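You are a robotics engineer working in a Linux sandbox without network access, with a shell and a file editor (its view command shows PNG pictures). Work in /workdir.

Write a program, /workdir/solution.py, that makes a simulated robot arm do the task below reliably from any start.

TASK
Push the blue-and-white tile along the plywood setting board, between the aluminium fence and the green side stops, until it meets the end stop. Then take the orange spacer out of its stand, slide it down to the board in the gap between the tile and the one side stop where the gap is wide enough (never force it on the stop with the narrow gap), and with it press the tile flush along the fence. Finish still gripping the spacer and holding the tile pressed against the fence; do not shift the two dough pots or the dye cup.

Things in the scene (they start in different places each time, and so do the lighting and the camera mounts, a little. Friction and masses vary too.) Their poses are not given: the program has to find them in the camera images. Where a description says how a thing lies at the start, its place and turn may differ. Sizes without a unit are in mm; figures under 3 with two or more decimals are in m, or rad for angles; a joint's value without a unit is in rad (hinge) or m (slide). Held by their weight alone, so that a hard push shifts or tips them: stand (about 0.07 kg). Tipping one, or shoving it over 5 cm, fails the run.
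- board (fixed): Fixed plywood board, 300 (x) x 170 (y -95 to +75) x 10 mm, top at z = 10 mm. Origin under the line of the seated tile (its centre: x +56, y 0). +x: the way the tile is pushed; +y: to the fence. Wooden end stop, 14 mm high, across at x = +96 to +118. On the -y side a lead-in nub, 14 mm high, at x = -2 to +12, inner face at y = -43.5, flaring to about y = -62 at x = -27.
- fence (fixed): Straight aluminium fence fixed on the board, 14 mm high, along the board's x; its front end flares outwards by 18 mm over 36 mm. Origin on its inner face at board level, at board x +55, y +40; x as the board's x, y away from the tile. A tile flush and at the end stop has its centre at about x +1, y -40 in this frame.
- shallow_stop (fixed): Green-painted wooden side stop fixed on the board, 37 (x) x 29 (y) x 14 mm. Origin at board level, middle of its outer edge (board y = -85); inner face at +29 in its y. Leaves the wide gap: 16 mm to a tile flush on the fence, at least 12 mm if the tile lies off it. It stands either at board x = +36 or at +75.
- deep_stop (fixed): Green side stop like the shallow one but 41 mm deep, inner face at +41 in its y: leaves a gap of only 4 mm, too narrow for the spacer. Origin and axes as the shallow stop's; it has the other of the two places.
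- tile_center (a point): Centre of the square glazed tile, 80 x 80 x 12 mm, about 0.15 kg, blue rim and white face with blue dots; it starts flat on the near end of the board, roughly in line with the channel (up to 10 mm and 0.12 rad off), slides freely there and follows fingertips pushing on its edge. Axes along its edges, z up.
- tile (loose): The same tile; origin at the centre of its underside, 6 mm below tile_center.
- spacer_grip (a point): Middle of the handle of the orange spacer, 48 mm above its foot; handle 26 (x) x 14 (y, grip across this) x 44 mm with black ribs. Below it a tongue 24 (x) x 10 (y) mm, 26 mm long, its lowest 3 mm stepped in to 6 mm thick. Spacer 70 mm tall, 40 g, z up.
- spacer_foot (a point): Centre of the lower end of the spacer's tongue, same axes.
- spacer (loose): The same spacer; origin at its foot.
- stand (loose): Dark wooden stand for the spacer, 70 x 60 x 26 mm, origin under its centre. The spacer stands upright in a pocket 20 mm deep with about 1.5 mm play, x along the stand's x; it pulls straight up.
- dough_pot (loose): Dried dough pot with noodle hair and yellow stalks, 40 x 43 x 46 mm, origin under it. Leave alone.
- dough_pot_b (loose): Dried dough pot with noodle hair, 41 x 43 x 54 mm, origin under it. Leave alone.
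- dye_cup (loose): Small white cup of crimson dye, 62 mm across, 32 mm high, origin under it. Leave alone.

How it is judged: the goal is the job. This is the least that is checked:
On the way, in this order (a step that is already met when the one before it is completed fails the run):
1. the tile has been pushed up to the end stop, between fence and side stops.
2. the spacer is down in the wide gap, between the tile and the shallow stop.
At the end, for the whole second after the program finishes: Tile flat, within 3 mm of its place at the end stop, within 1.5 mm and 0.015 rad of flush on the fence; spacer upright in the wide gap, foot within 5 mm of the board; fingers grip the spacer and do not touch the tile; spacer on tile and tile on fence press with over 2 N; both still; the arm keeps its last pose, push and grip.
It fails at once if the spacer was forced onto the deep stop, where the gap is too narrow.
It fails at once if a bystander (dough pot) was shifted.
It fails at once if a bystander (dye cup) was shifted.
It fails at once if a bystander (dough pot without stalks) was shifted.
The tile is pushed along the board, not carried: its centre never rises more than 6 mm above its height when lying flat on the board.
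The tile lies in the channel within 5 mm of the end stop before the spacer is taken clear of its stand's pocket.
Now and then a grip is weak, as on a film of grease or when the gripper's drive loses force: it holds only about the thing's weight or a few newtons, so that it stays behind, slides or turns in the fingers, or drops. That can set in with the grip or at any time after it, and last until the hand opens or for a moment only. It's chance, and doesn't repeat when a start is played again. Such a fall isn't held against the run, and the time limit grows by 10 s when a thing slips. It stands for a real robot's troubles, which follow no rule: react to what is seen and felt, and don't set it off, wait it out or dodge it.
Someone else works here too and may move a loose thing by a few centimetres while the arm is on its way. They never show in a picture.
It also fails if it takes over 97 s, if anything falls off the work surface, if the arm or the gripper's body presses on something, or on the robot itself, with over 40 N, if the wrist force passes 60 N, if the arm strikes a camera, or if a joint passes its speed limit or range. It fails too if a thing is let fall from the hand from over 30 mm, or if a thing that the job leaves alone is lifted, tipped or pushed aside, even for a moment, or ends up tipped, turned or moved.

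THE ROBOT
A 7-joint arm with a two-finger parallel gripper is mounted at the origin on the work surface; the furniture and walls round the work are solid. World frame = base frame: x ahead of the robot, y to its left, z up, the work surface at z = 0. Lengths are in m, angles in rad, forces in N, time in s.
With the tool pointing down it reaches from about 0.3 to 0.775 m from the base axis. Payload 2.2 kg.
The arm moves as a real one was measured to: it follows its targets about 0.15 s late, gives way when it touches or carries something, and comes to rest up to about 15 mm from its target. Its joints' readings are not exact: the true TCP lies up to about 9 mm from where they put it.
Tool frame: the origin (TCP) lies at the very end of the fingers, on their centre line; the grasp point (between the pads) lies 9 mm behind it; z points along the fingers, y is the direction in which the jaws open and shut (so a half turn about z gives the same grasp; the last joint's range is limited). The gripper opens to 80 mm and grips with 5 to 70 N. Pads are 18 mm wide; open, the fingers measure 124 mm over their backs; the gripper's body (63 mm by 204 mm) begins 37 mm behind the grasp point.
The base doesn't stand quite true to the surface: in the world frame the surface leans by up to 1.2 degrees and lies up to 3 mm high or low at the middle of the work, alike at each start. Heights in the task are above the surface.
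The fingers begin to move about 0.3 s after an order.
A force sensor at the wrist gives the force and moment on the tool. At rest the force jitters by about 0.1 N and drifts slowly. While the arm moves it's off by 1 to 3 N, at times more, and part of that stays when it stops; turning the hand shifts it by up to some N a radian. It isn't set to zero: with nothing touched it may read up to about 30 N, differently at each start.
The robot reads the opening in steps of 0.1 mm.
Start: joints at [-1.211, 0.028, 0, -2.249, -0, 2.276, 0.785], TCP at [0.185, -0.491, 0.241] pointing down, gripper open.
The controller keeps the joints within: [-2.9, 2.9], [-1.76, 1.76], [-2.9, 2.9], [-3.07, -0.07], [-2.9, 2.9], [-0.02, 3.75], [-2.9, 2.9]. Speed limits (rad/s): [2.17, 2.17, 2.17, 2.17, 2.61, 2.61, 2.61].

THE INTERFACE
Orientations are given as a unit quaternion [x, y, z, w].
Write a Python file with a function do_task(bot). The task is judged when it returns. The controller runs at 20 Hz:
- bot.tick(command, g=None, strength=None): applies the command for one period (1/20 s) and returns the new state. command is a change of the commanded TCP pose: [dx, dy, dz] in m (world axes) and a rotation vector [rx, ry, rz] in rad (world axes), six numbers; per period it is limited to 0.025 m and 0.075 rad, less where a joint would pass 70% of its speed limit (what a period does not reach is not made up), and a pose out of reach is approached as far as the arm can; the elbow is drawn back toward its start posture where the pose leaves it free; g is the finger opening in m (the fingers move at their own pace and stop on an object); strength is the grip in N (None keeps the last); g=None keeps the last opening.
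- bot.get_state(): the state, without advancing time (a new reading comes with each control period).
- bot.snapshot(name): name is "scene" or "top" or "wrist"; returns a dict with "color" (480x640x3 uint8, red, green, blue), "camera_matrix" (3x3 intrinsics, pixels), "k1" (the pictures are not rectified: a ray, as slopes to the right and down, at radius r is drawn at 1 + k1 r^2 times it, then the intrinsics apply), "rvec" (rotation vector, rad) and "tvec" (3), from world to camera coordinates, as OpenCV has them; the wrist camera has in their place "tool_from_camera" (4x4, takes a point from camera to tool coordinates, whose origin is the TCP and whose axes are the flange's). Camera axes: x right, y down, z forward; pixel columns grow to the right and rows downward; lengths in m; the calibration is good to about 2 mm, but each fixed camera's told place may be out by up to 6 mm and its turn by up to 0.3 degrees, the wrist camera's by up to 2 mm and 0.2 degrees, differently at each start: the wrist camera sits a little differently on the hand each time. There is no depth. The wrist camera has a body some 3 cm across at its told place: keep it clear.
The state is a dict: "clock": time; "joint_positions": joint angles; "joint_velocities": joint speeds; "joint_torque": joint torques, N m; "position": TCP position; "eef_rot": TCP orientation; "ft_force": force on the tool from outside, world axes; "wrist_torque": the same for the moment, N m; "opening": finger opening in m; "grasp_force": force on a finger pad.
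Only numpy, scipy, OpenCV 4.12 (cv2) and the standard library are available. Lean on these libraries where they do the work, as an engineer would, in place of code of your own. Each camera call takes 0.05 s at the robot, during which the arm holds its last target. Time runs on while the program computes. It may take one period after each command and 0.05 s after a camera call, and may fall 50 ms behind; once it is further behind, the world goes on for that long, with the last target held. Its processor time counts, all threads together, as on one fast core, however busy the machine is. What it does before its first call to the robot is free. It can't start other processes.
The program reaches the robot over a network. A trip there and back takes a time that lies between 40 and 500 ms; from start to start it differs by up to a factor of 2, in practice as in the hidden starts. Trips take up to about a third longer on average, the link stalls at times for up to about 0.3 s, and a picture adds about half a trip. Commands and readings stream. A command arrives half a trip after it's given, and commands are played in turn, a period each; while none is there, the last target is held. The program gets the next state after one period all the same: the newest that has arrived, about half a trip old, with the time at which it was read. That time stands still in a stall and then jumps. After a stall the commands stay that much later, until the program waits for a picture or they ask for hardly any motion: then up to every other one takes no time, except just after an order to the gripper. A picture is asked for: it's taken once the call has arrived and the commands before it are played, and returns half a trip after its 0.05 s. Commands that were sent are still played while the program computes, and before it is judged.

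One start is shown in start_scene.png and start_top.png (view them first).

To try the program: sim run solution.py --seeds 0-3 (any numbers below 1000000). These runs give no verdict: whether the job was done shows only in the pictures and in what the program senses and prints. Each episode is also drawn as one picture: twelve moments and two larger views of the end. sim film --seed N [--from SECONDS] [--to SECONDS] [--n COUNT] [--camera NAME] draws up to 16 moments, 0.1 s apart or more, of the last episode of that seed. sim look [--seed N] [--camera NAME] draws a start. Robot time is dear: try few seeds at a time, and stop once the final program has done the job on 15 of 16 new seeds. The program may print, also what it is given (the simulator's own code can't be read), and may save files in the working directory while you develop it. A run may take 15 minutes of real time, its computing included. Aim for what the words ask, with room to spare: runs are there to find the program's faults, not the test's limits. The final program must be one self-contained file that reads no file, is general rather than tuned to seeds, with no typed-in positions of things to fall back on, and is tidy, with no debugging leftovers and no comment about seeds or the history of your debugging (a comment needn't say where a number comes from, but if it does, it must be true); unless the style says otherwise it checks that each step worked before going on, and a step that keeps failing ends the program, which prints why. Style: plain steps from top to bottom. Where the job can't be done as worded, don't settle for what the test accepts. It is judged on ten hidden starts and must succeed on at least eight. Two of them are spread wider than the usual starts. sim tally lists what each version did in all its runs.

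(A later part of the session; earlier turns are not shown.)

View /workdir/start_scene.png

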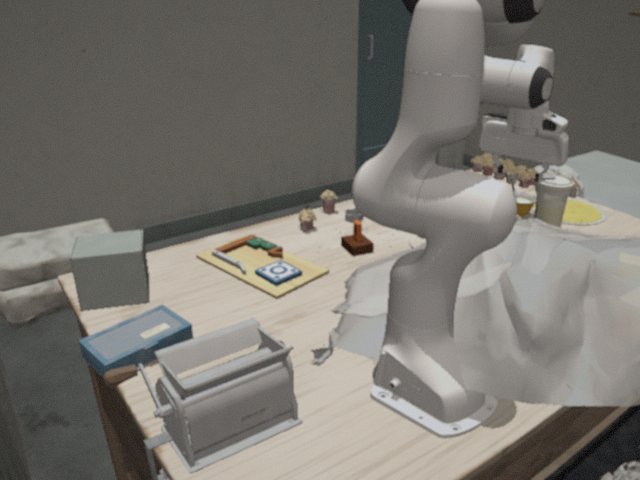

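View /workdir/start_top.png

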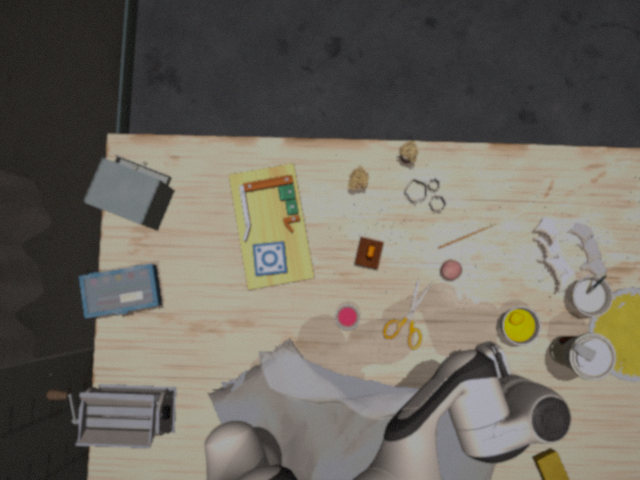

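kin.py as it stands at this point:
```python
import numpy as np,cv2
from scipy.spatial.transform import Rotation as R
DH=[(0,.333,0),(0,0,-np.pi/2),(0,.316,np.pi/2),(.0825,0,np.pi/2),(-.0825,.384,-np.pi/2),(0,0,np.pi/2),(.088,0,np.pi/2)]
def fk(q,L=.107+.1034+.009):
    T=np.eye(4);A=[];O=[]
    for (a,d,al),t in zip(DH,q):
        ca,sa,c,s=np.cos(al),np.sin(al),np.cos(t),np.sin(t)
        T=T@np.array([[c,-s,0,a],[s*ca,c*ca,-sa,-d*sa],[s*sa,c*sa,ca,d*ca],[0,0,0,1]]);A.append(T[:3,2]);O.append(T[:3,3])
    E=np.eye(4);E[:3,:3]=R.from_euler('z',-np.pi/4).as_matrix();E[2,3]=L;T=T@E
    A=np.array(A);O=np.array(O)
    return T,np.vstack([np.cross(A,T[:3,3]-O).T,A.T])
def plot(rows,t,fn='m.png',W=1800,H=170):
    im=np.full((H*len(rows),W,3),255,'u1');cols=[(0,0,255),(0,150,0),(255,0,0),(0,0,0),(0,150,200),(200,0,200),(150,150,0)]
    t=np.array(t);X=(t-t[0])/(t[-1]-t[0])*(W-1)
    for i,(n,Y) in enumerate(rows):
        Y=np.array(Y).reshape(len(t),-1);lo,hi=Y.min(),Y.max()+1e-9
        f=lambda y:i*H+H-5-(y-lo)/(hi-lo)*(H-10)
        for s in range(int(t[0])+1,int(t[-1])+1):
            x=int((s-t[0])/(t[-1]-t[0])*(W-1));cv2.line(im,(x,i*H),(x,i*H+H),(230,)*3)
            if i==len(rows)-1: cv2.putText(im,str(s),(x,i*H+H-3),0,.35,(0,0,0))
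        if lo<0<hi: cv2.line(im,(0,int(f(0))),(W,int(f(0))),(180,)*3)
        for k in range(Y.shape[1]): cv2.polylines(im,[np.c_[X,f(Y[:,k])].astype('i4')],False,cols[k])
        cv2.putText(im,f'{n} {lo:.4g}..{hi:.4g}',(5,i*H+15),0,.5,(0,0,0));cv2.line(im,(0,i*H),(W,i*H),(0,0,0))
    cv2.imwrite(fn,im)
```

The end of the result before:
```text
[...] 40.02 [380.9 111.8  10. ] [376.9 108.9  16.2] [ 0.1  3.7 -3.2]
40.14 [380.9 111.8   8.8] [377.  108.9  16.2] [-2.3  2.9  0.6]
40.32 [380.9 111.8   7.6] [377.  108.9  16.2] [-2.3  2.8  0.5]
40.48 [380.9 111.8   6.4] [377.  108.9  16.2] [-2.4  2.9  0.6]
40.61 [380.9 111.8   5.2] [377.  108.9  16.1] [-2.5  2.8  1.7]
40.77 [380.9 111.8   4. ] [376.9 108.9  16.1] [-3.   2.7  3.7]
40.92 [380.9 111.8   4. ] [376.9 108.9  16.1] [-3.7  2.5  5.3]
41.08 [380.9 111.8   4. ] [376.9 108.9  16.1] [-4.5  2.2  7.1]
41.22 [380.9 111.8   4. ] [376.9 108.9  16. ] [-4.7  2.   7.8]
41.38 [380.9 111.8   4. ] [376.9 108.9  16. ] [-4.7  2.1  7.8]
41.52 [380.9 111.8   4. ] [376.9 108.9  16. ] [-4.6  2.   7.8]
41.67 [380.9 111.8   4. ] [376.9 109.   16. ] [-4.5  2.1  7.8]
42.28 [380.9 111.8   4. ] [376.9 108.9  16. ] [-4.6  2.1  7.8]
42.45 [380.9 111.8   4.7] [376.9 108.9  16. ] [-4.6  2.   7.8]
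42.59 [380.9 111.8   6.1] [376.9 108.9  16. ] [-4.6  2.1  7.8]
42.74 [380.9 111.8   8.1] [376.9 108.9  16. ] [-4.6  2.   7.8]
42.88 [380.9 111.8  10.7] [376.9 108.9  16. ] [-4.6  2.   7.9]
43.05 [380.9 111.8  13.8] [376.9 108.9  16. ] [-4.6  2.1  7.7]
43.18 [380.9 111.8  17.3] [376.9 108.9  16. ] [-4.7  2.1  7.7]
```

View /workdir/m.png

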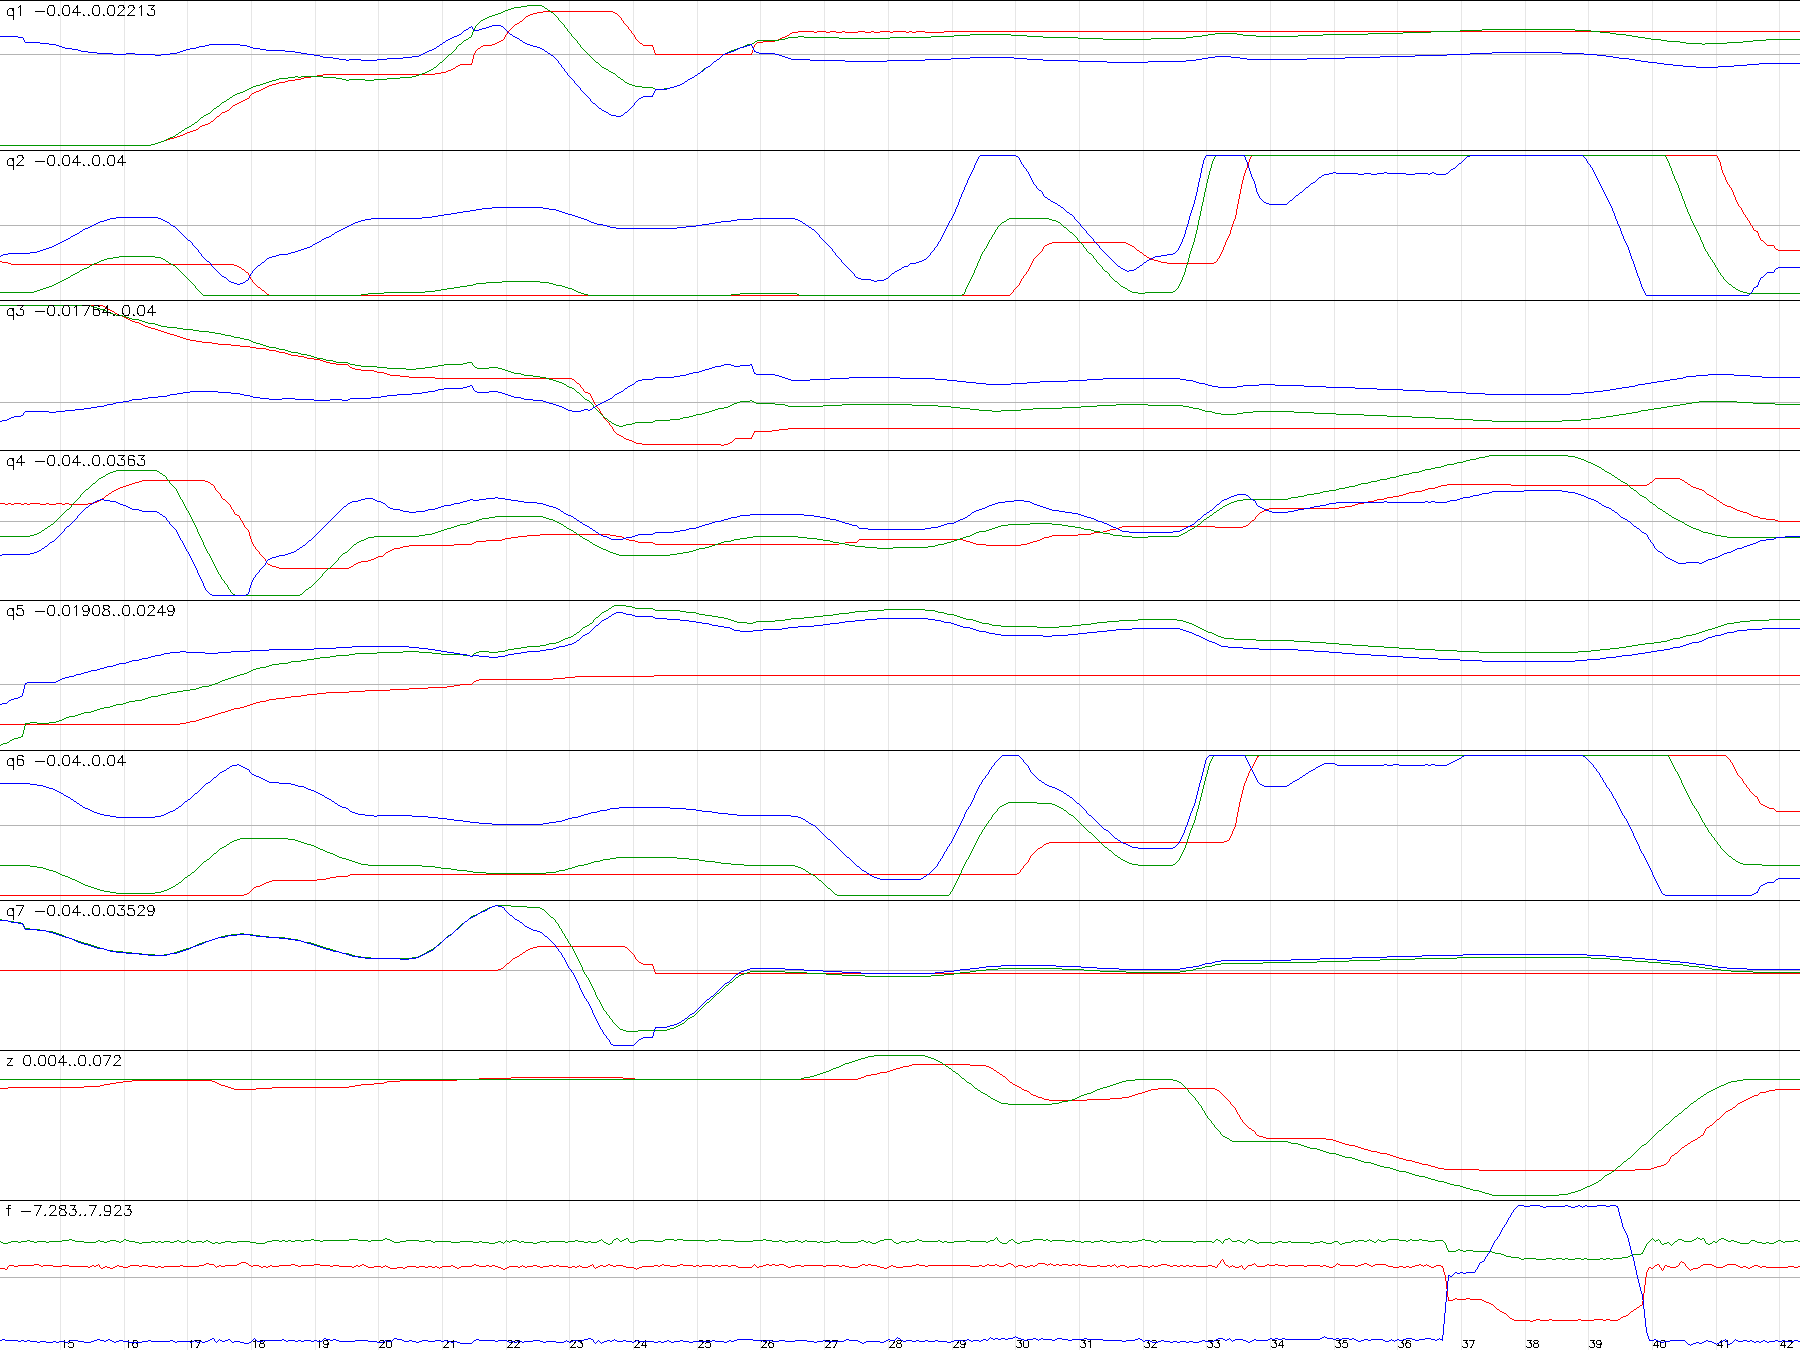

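```bash
cd /workdir; sed -i 's/L=.107+.1034+.009/L=.2192/' kin.py; cat > t2.py <<'E'
from kin import *
import pickle
from scipy.optimize import least_squares
log,p=pickle.load(open('d/p1.pkl','rb'))
g=lambda k:np.array([s[k] for s in log]);Q=g('joint_positions');V=g('joint_velocities')
q0=np.array([-1.211, 0.028, 0, -2.249, -0, 2.276, 0.785])
off=fk(q0)[0][:3,3]-log[0]['position'];print(off)
def targets(k):
    q=q0.copy();out=[]
    for s in log:
        for it in range(3):
            T,J=fk(q);e=np.r_[s['cp']+off-T[:3,3],(R.from_quat(s['cr'])*R.from_rotvec([-.00194,-.00073,0])*R.from_matrix(T[:3,:3]).inv()).as_rotvec()] if 0 else np.r_[s['cp']+off-T[:3,3],(R.from_quat(s['cr'])*dR*R.from_matrix(T[:3,:3]).inv()).as_rotvec()]
            P=np.linalg.pinv(J);q=q+P@e+(k*(np.eye(7)-P@J)@(q0-q) if it==0 else 0)
        out.append(q)
    return np.array(out)
dR=R.from_quat(log[0]['eef_rot']).inv()*R.from_matrix(fk(q0)[0][:3,:3])
for k in (.005,.01,.015,.02,.025,.03,.05,.1):
    T=targets(k);print(k,(T[:-8]-Q[8:]).std(0).round(4))
import sys
T=targets(float(sys.argv[1]));t=np.arange(len(log))*.05;d=5
plot([(f'q{j+1}',np.c_[(T[:-d,j]-Q[d:,j]),V[d:,j]*.15].clip(-.04,.04)) for j in range(7)]+[('q3',np.c_[T[:-d,2],Q[d:,2]])],t[d:],H=160)
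pickle.dump((T,Q,V),open('d/tq.pkl','wb'))
E
python3 t2.py .02
```

View /workdir/m.png

```text
[-6.56287214e-05  1.78984438e-04  7.63007574e-04]
0.005 [0.158  0.0208 0.1377 0.0203 0.1376 0.0218 0.1121]
0.01 [0.1556 0.0206 0.1371 0.0197 0.1266 0.0219 0.1041]
0.015 [0.1563 0.0205 0.1383 0.0194 0.1201 0.0221 0.0993]
0.02 [0.1576 0.0204 0.1397 0.0192 0.1157 0.0224 0.0961]
0.025 [0.1589 0.0203 0.141  0.019  0.1126 0.0226 0.0938]
0.03 [0.16   0.0201 0.142  0.0188 0.1103 0.0228 0.0921]
0.05 [0.1631 0.0196 0.1447 0.0185 0.1054 0.0234 0.0884]
0.1 [0.1662 0.0189 0.1473 0.0182 0.1019 0.0242 0.0857]
```

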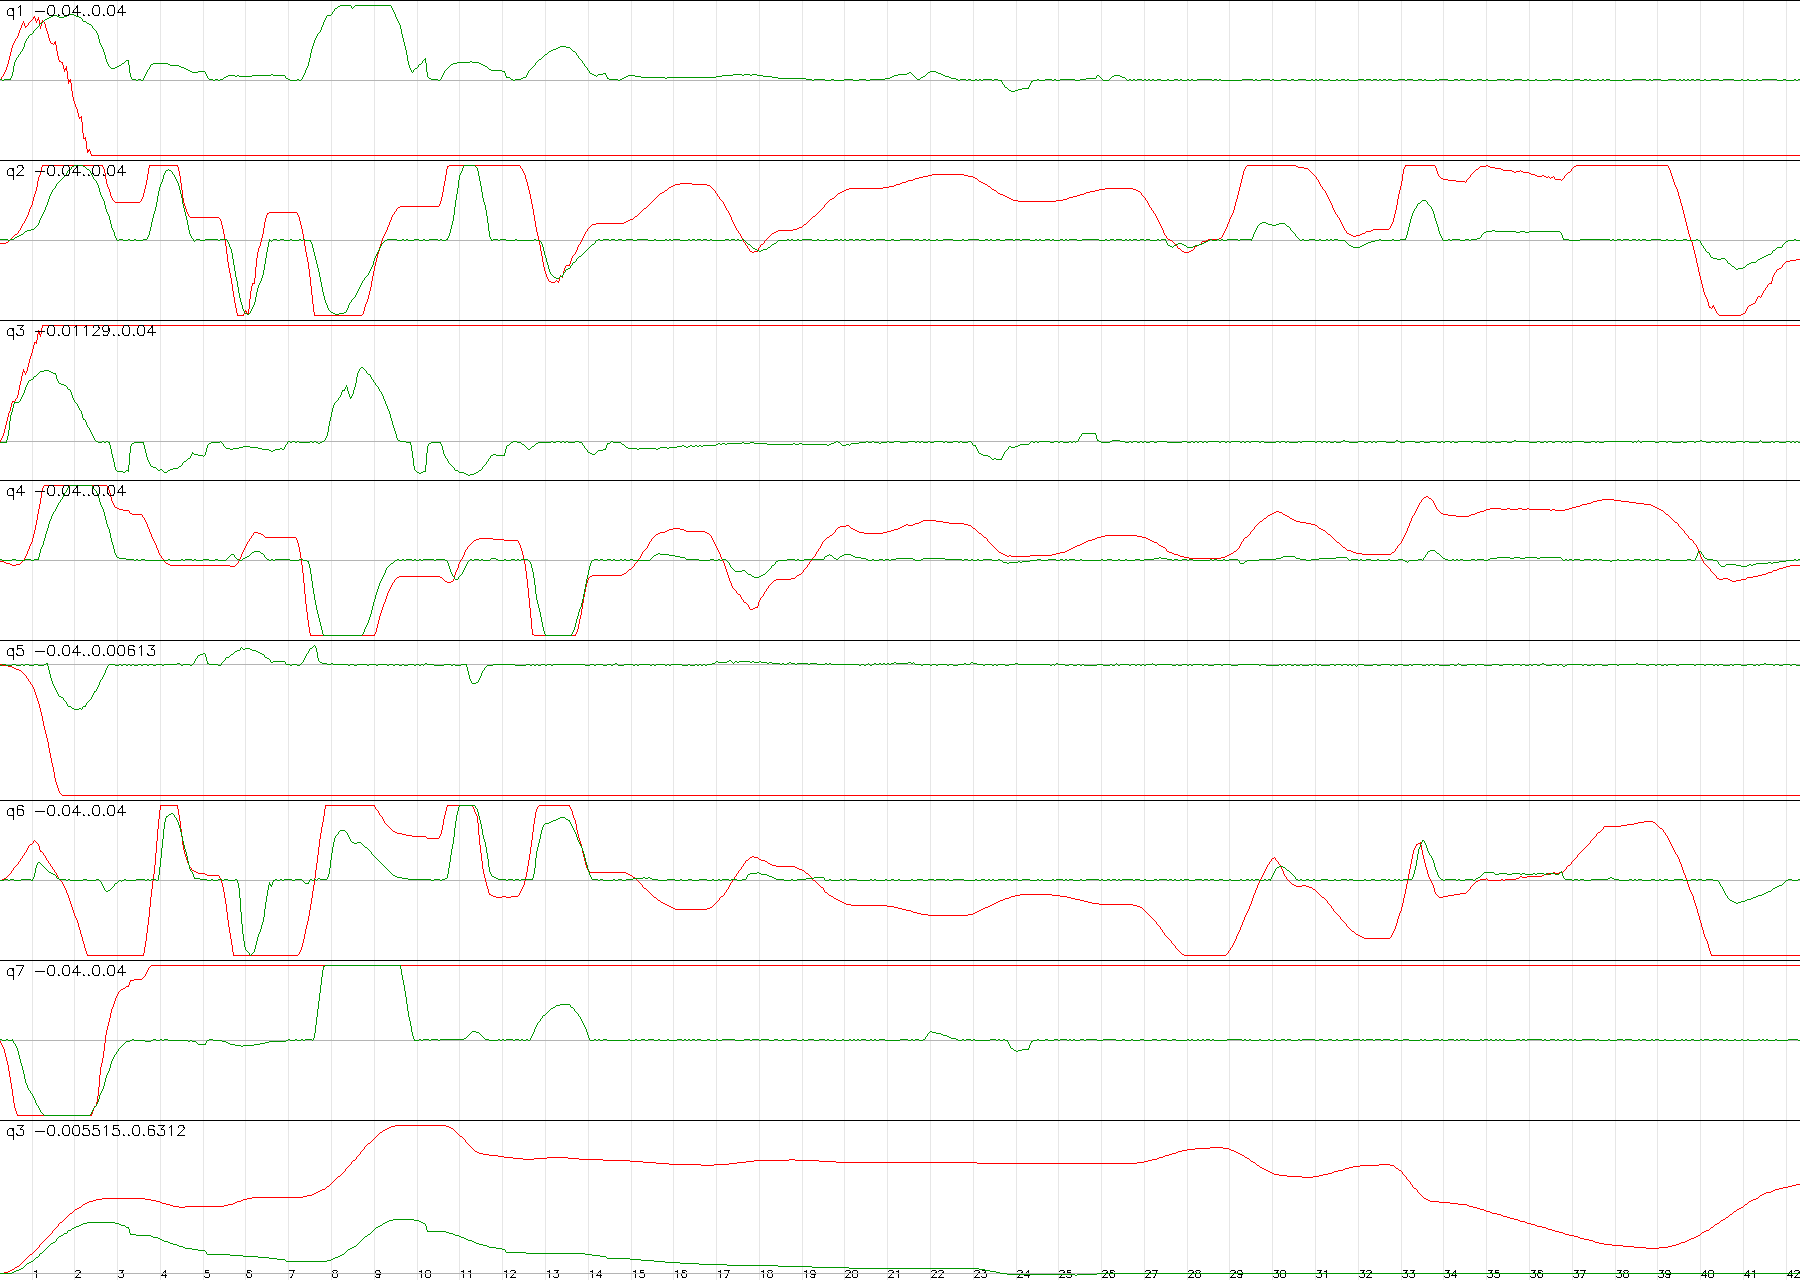

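```bash
cd /workdir; cat > t2.py <<'E'
from kin import *
import pickle,sys
log,p=pickle.load(open('d/p1.pkl','rb'))
g=lambda k:np.array([s[k] for s in log]);Q=g('joint_positions');V=g('joint_velocities');C=g('clock')
q0=np.array([-1.211, 0.028, 0, -2.249, -0, 2.276, 0.785])
off=fk(q0)[0][:3,3]-log[0]['position']
dR=R.from_quat(log[0]['eef_rot']).inv()*R.from_matrix(fk(q0)[0][:3,:3])
dt=np.r_[.05,np.diff(C)];n=np.where(dt>.35,dt/.05,1)
def targets(k,w):
    q=q0.copy();out=[]
    for s,m in zip(log,n):
        for it in range(3):
            T,J=fk(q);e=np.r_[s['cp']+off-T[:3,3],(R.from_quat(s['cr'])*dR*R.from_matrix(T[:3,:3]).inv()).as_rotvec()]
            P=np.linalg.pinv(J);q=q+P@e+(m*k*(np.eye(7)-P@J)@(w*(q0-q)) if it==0 else 0)
        out.append(q)
    return np.array(out)
best=[]
for w in ([0,0,1,0,0,0,0],[0,1,1,1,1,1,0]):
  for k in (.02,.03,.04,.05,.06):
    T=targets(k,np.array(w));e=(T[:-8]-Q[8:]).std(0);print(w,k,e.round(4));best.append((e[2],k,w))
_,k,w=min(best)
T=targets(k,np.array(w));t=np.arange(len(log))*.05;d=6
plot([(f'q{j+1}',np.c_[(T[:-d,j]-Q[d:,j]),V[d:,j]*.15].clip(-.04,.04)) for j in range(7)]+[('q3',np.c_[T[:-d,2],Q[d:,2]])],t[d:],H=160)
pickle.dump((T,Q,V),open('d/tq.pkl','wb'))
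for d in (4,5,6,7):
  for j in range(7):
    e=T[:-d,j]-Q[d:,j];v=V[d:,j];m=abs(v)>.008
    A=np.c_[np.sign(v[m]),v[m],np.ones(m.sum())];x=np.linalg.lstsq(A,e[m])[0];print(d,j+1,x.round(4),(A@x-e[m]).std().round(4))
E
python3 t2.py
```

View /workdir/m.png

```text
[0, 0, 1, 0, 0, 0, 0] 0.02 [0.0229 0.0205 0.0206 0.0175 0.0199 0.0239 0.0259]
[0, 0, 1, 0, 0, 0, 0] 0.03 [0.0068 0.0205 0.0066 0.0175 0.0131 0.0239 0.0224]
[0, 0, 1, 0, 0, 0, 0] 0.04 [0.0124 0.0205 0.0136 0.0175 0.0107 0.0238 0.0216]
[0, 0, 1, 0, 0, 0, 0] 0.05 [0.0198 0.0205 0.0212 0.0175 0.0108 0.0238 0.0219]
[0, 0, 1, 0, 0, 0, 0] 0.06 [0.0253 0.0205 0.0268 0.0175 0.0117 0.0238 0.0224]
[0, 1, 1, 1, 1, 1, 0] 0.02 [0.0139 0.0206 0.0118 0.0175 0.0176 0.0239 0.0245]
[0, 1, 1, 1, 1, 1, 0] 0.03 [0.0096 0.0206 0.0113 0.0175 0.013  0.0238 0.0225]
[0, 1, 1, 1, 1, 1, 0] 0.04 [0.0179 0.0205 0.0199 0.0175 0.0126 0.0238 0.0225]
[0, 1, 1, 1, 1, 1, 0] 0.05 [0.0242 0.0205 0.0263 0.0175 0.0133 0.0238 0.0229]
[0, 1, 1, 1, 1, 1, 0] 0.06 [0.0289 0.0205 0.031  0.0175 0.0141 0.0238 0.0234]
4 1 [ 0.0083  0.1942 -0.0035] 0.0077
4 2 [ 0.0195  0.2234 -0.0069] 0.0141
4 3 [0.0038 0.2282 0.0034] 0.0069
4 4 [ 0.007   0.3272 -0.0026] 0.0136
4 5 [ 0.0153  0.2302 -0.0058] 0.0031
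4 6 [ 0.0284  0.2295 -0.0056] 0.0125
4 7 [0.0235 0.271  0.0024] 0.0142
5 1 [ 0.0086  0.1473 -0.0038] 0.0069
5 2 [ 0.0188  0.1869 -0.0072] 0.0118
5 3 [0.0037 0.1816 0.0031] 0.0068
5 4 [ 0.0069  0.2825 -0.0027] 0.0107
5 5 [ 0.0158  0.1775 -0.0058] 0.0025
5 6 [ 0.0286  0.1921 -0.0058] 0.0101
5 7 [0.0235 0.2235 0.0024] 0.0108
6 1 [ 0.0088  0.0997 -0.0041] 0.0064
6 2 [ 0.0182  0.147  -0.0074] 0.01
6 3 [0.0037 0.1343 0.0029] 0.0068
6 4 [ 0.0068  0.2358 -0.0028] 0.0087
6 5 [ 0.0161  0.125  -0.0058] 0.0023
6 6 [ 0.0288  0.1505 -0.006 ] 0.0082
6 7 [0.0235 0.175  0.0023] 0.0084
7 1 [ 0.009   0.0516 -0.0043] 0.0062
7 2 [ 0.0178  0.1042 -0.0075] 0.0089
7 3 [0.0036 0.0866 0.0026] 0.0069
7 4 [ 0.0067  0.1874 -0.0028] 0.0076
7 5 [ 0.0162  0.075  -0.0056] 0.0024
7 6 [ 0.0291  0.1054 -0.0061] 0.007
7 7 [0.0235 0.1257 0.0023] 0.0071
```

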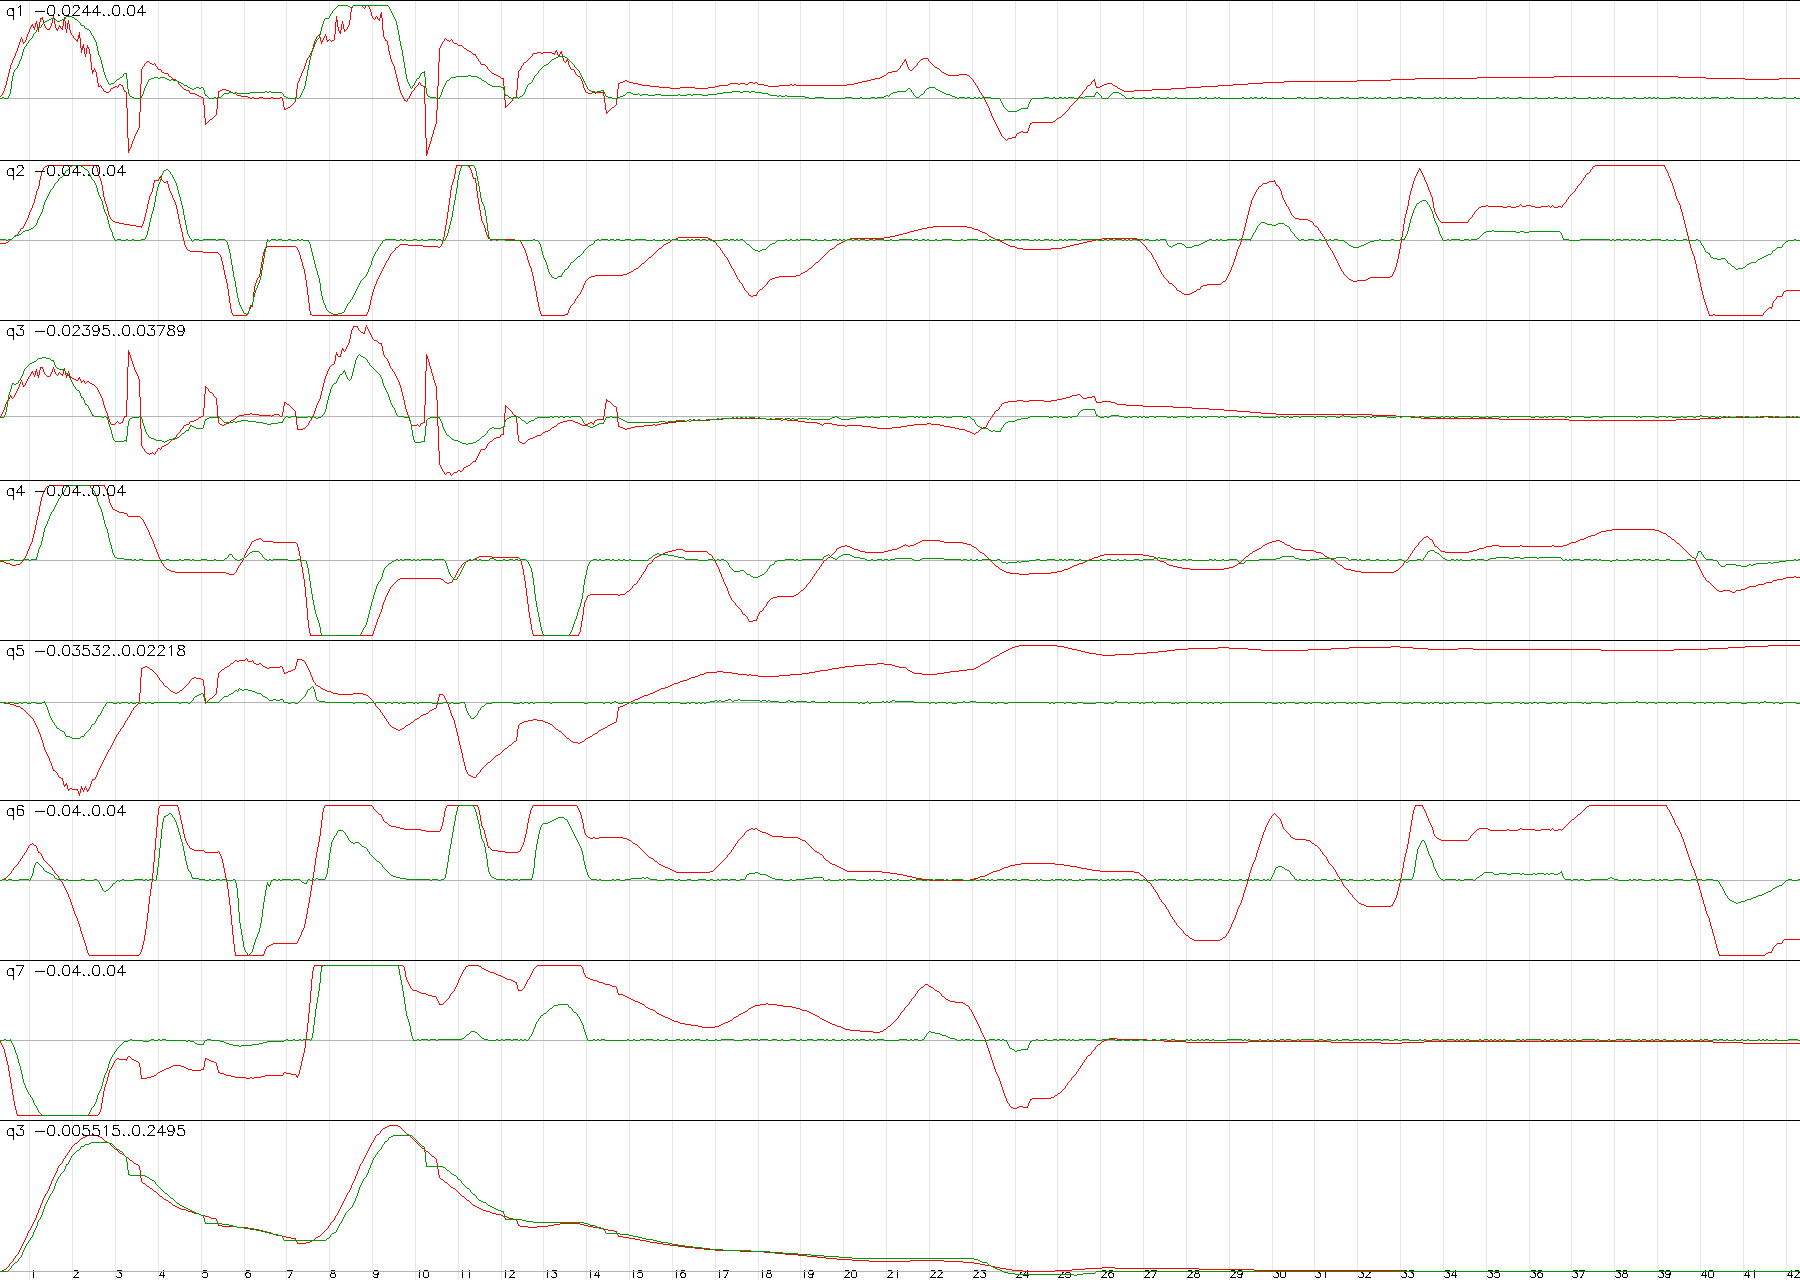

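```bash
cd /workdir; cat > t3.py <<'E'
import cv2,numpy as np,pickle
log,p=pickle.load(open('d/p1.pkl','rb'))
rows=[]
for i in (1,3,5):
    c=p[i]['color'];f=cv2.GaussianBlur(c.astype('f4'),(0,0),.8)+4;r,g,b=cv2.split(f)
    F=[(r-b)/(r+b),(r-g)/(r+g)*2]
    rows.append(np.hstack([(255*(c[...,::-1]/180.).clip(0,1)**.6).astype('u1')]+[cv2.applyColorMap((128+127*x.clip(-1,1)).astype('u1'),cv2.COLORMAP_TURBO) for x in F]))
cv2.imwrite('m.png',np.vstack(rows))
def at(i,x,y): 
    r,g,b=p[i]['color'][y-2:y+3,x-2:x+3].reshape(-1,3).mean(0);return np.round([r,g,b]),round((r-b)/(r+b+8),2),round((r-g)/(r+g+8),2)
for n,a in dict(sp=(1,380,280),spside=(1,370,230),stand=(1,325,185),stands=(1,325,270),table=(1,100,100),tables=(1,230,260),board=(3,330,80),boards=(3,410,260),green=(3,405,105),greens=(3,420,140),end=(3,350,5),nub=(3,405,172),fence=(3,243,80),blue=(5,228,100),blues=(5,400,250),white=(5,345,135),whites=(5,370,220),finger=(5,250,420),pad=(5,355,390)).items(): print(n,*at(*a))
# rectified views
from scipy.spatial.transform import Rotation as R
def rect(o,c,yaw,z,hx,hy,res):
    T=np.eye(4);T[:3,:3]=R.from_quat(o['s']['eef_rot']).as_matrix();T[:3,3]=o['s']['position'];M=np.linalg.inv(T@o['tool_from_camera'])
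    X,Y=np.meshgrid(np.arange(hx,-hx,-res),np.arange(hy,-hy,-res),indexing='ij')
    P=R.from_euler('z',yaw).apply(np.stack([X,Y,X*0+z],-1).reshape(-1,3))+[*c,0]
    uv,_=cv2.projectPoints(P,cv2.Rodrigues(M[:3,:3])[0],M[:3,3],o['camera_matrix'],np.array([o['k1'],0,0,0]))
    return cv2.remap((255*(o['color'][...,::-1]/180.).clip(0,1)**.6).astype('u1'),uv.reshape(X.shape+(2,)).astype('f4'),None,cv2.INTER_CUBIC)
cv2.imwrite('m2.png',np.hstack([rect(p[i],(.515,.078),-.25,.028,.16,.11,.00025) for i in (3,4)]))
E
python3 t3.py
```

View /workdir/m.png

View /workdir/m2.png

```text
sp [95. 50. 12.] 0.72 0.3
spside [87. 46. 12.] 0.69 0.29
stand [76. 50. 32.] 0.39 0.2
stands [41. 28. 20.] 0.3 0.17
table [146. 145. 136.] 0.04 0.0
tables [78. 77. 71.] 0.04 0.0
board [137. 120.  84.] 0.23 0.07
boards [74. 65. 47.] 0.21 0.06
green [40. 76. 57.] -0.17 -0.29
greens [22. 40. 31.] -0.14 -0.26
end [107.  74.  43.] 0.4 0.18
nub [57. 40. 25.] 0.36 0.16
fence [157. 160. 158.] -0.0 -0.01
blue [ 59.  92. 118.] -0.32 -0.21
blues [32. 47. 60.] -0.28 -0.18
white [152. 156. 146.] 0.02 -0.01
whites [75. 77. 72.] 0.02 -0.02
finger [73. 74. 73.] 0.0 -0.01
pad [27. 28. 28.] -0.02 -0.02
```

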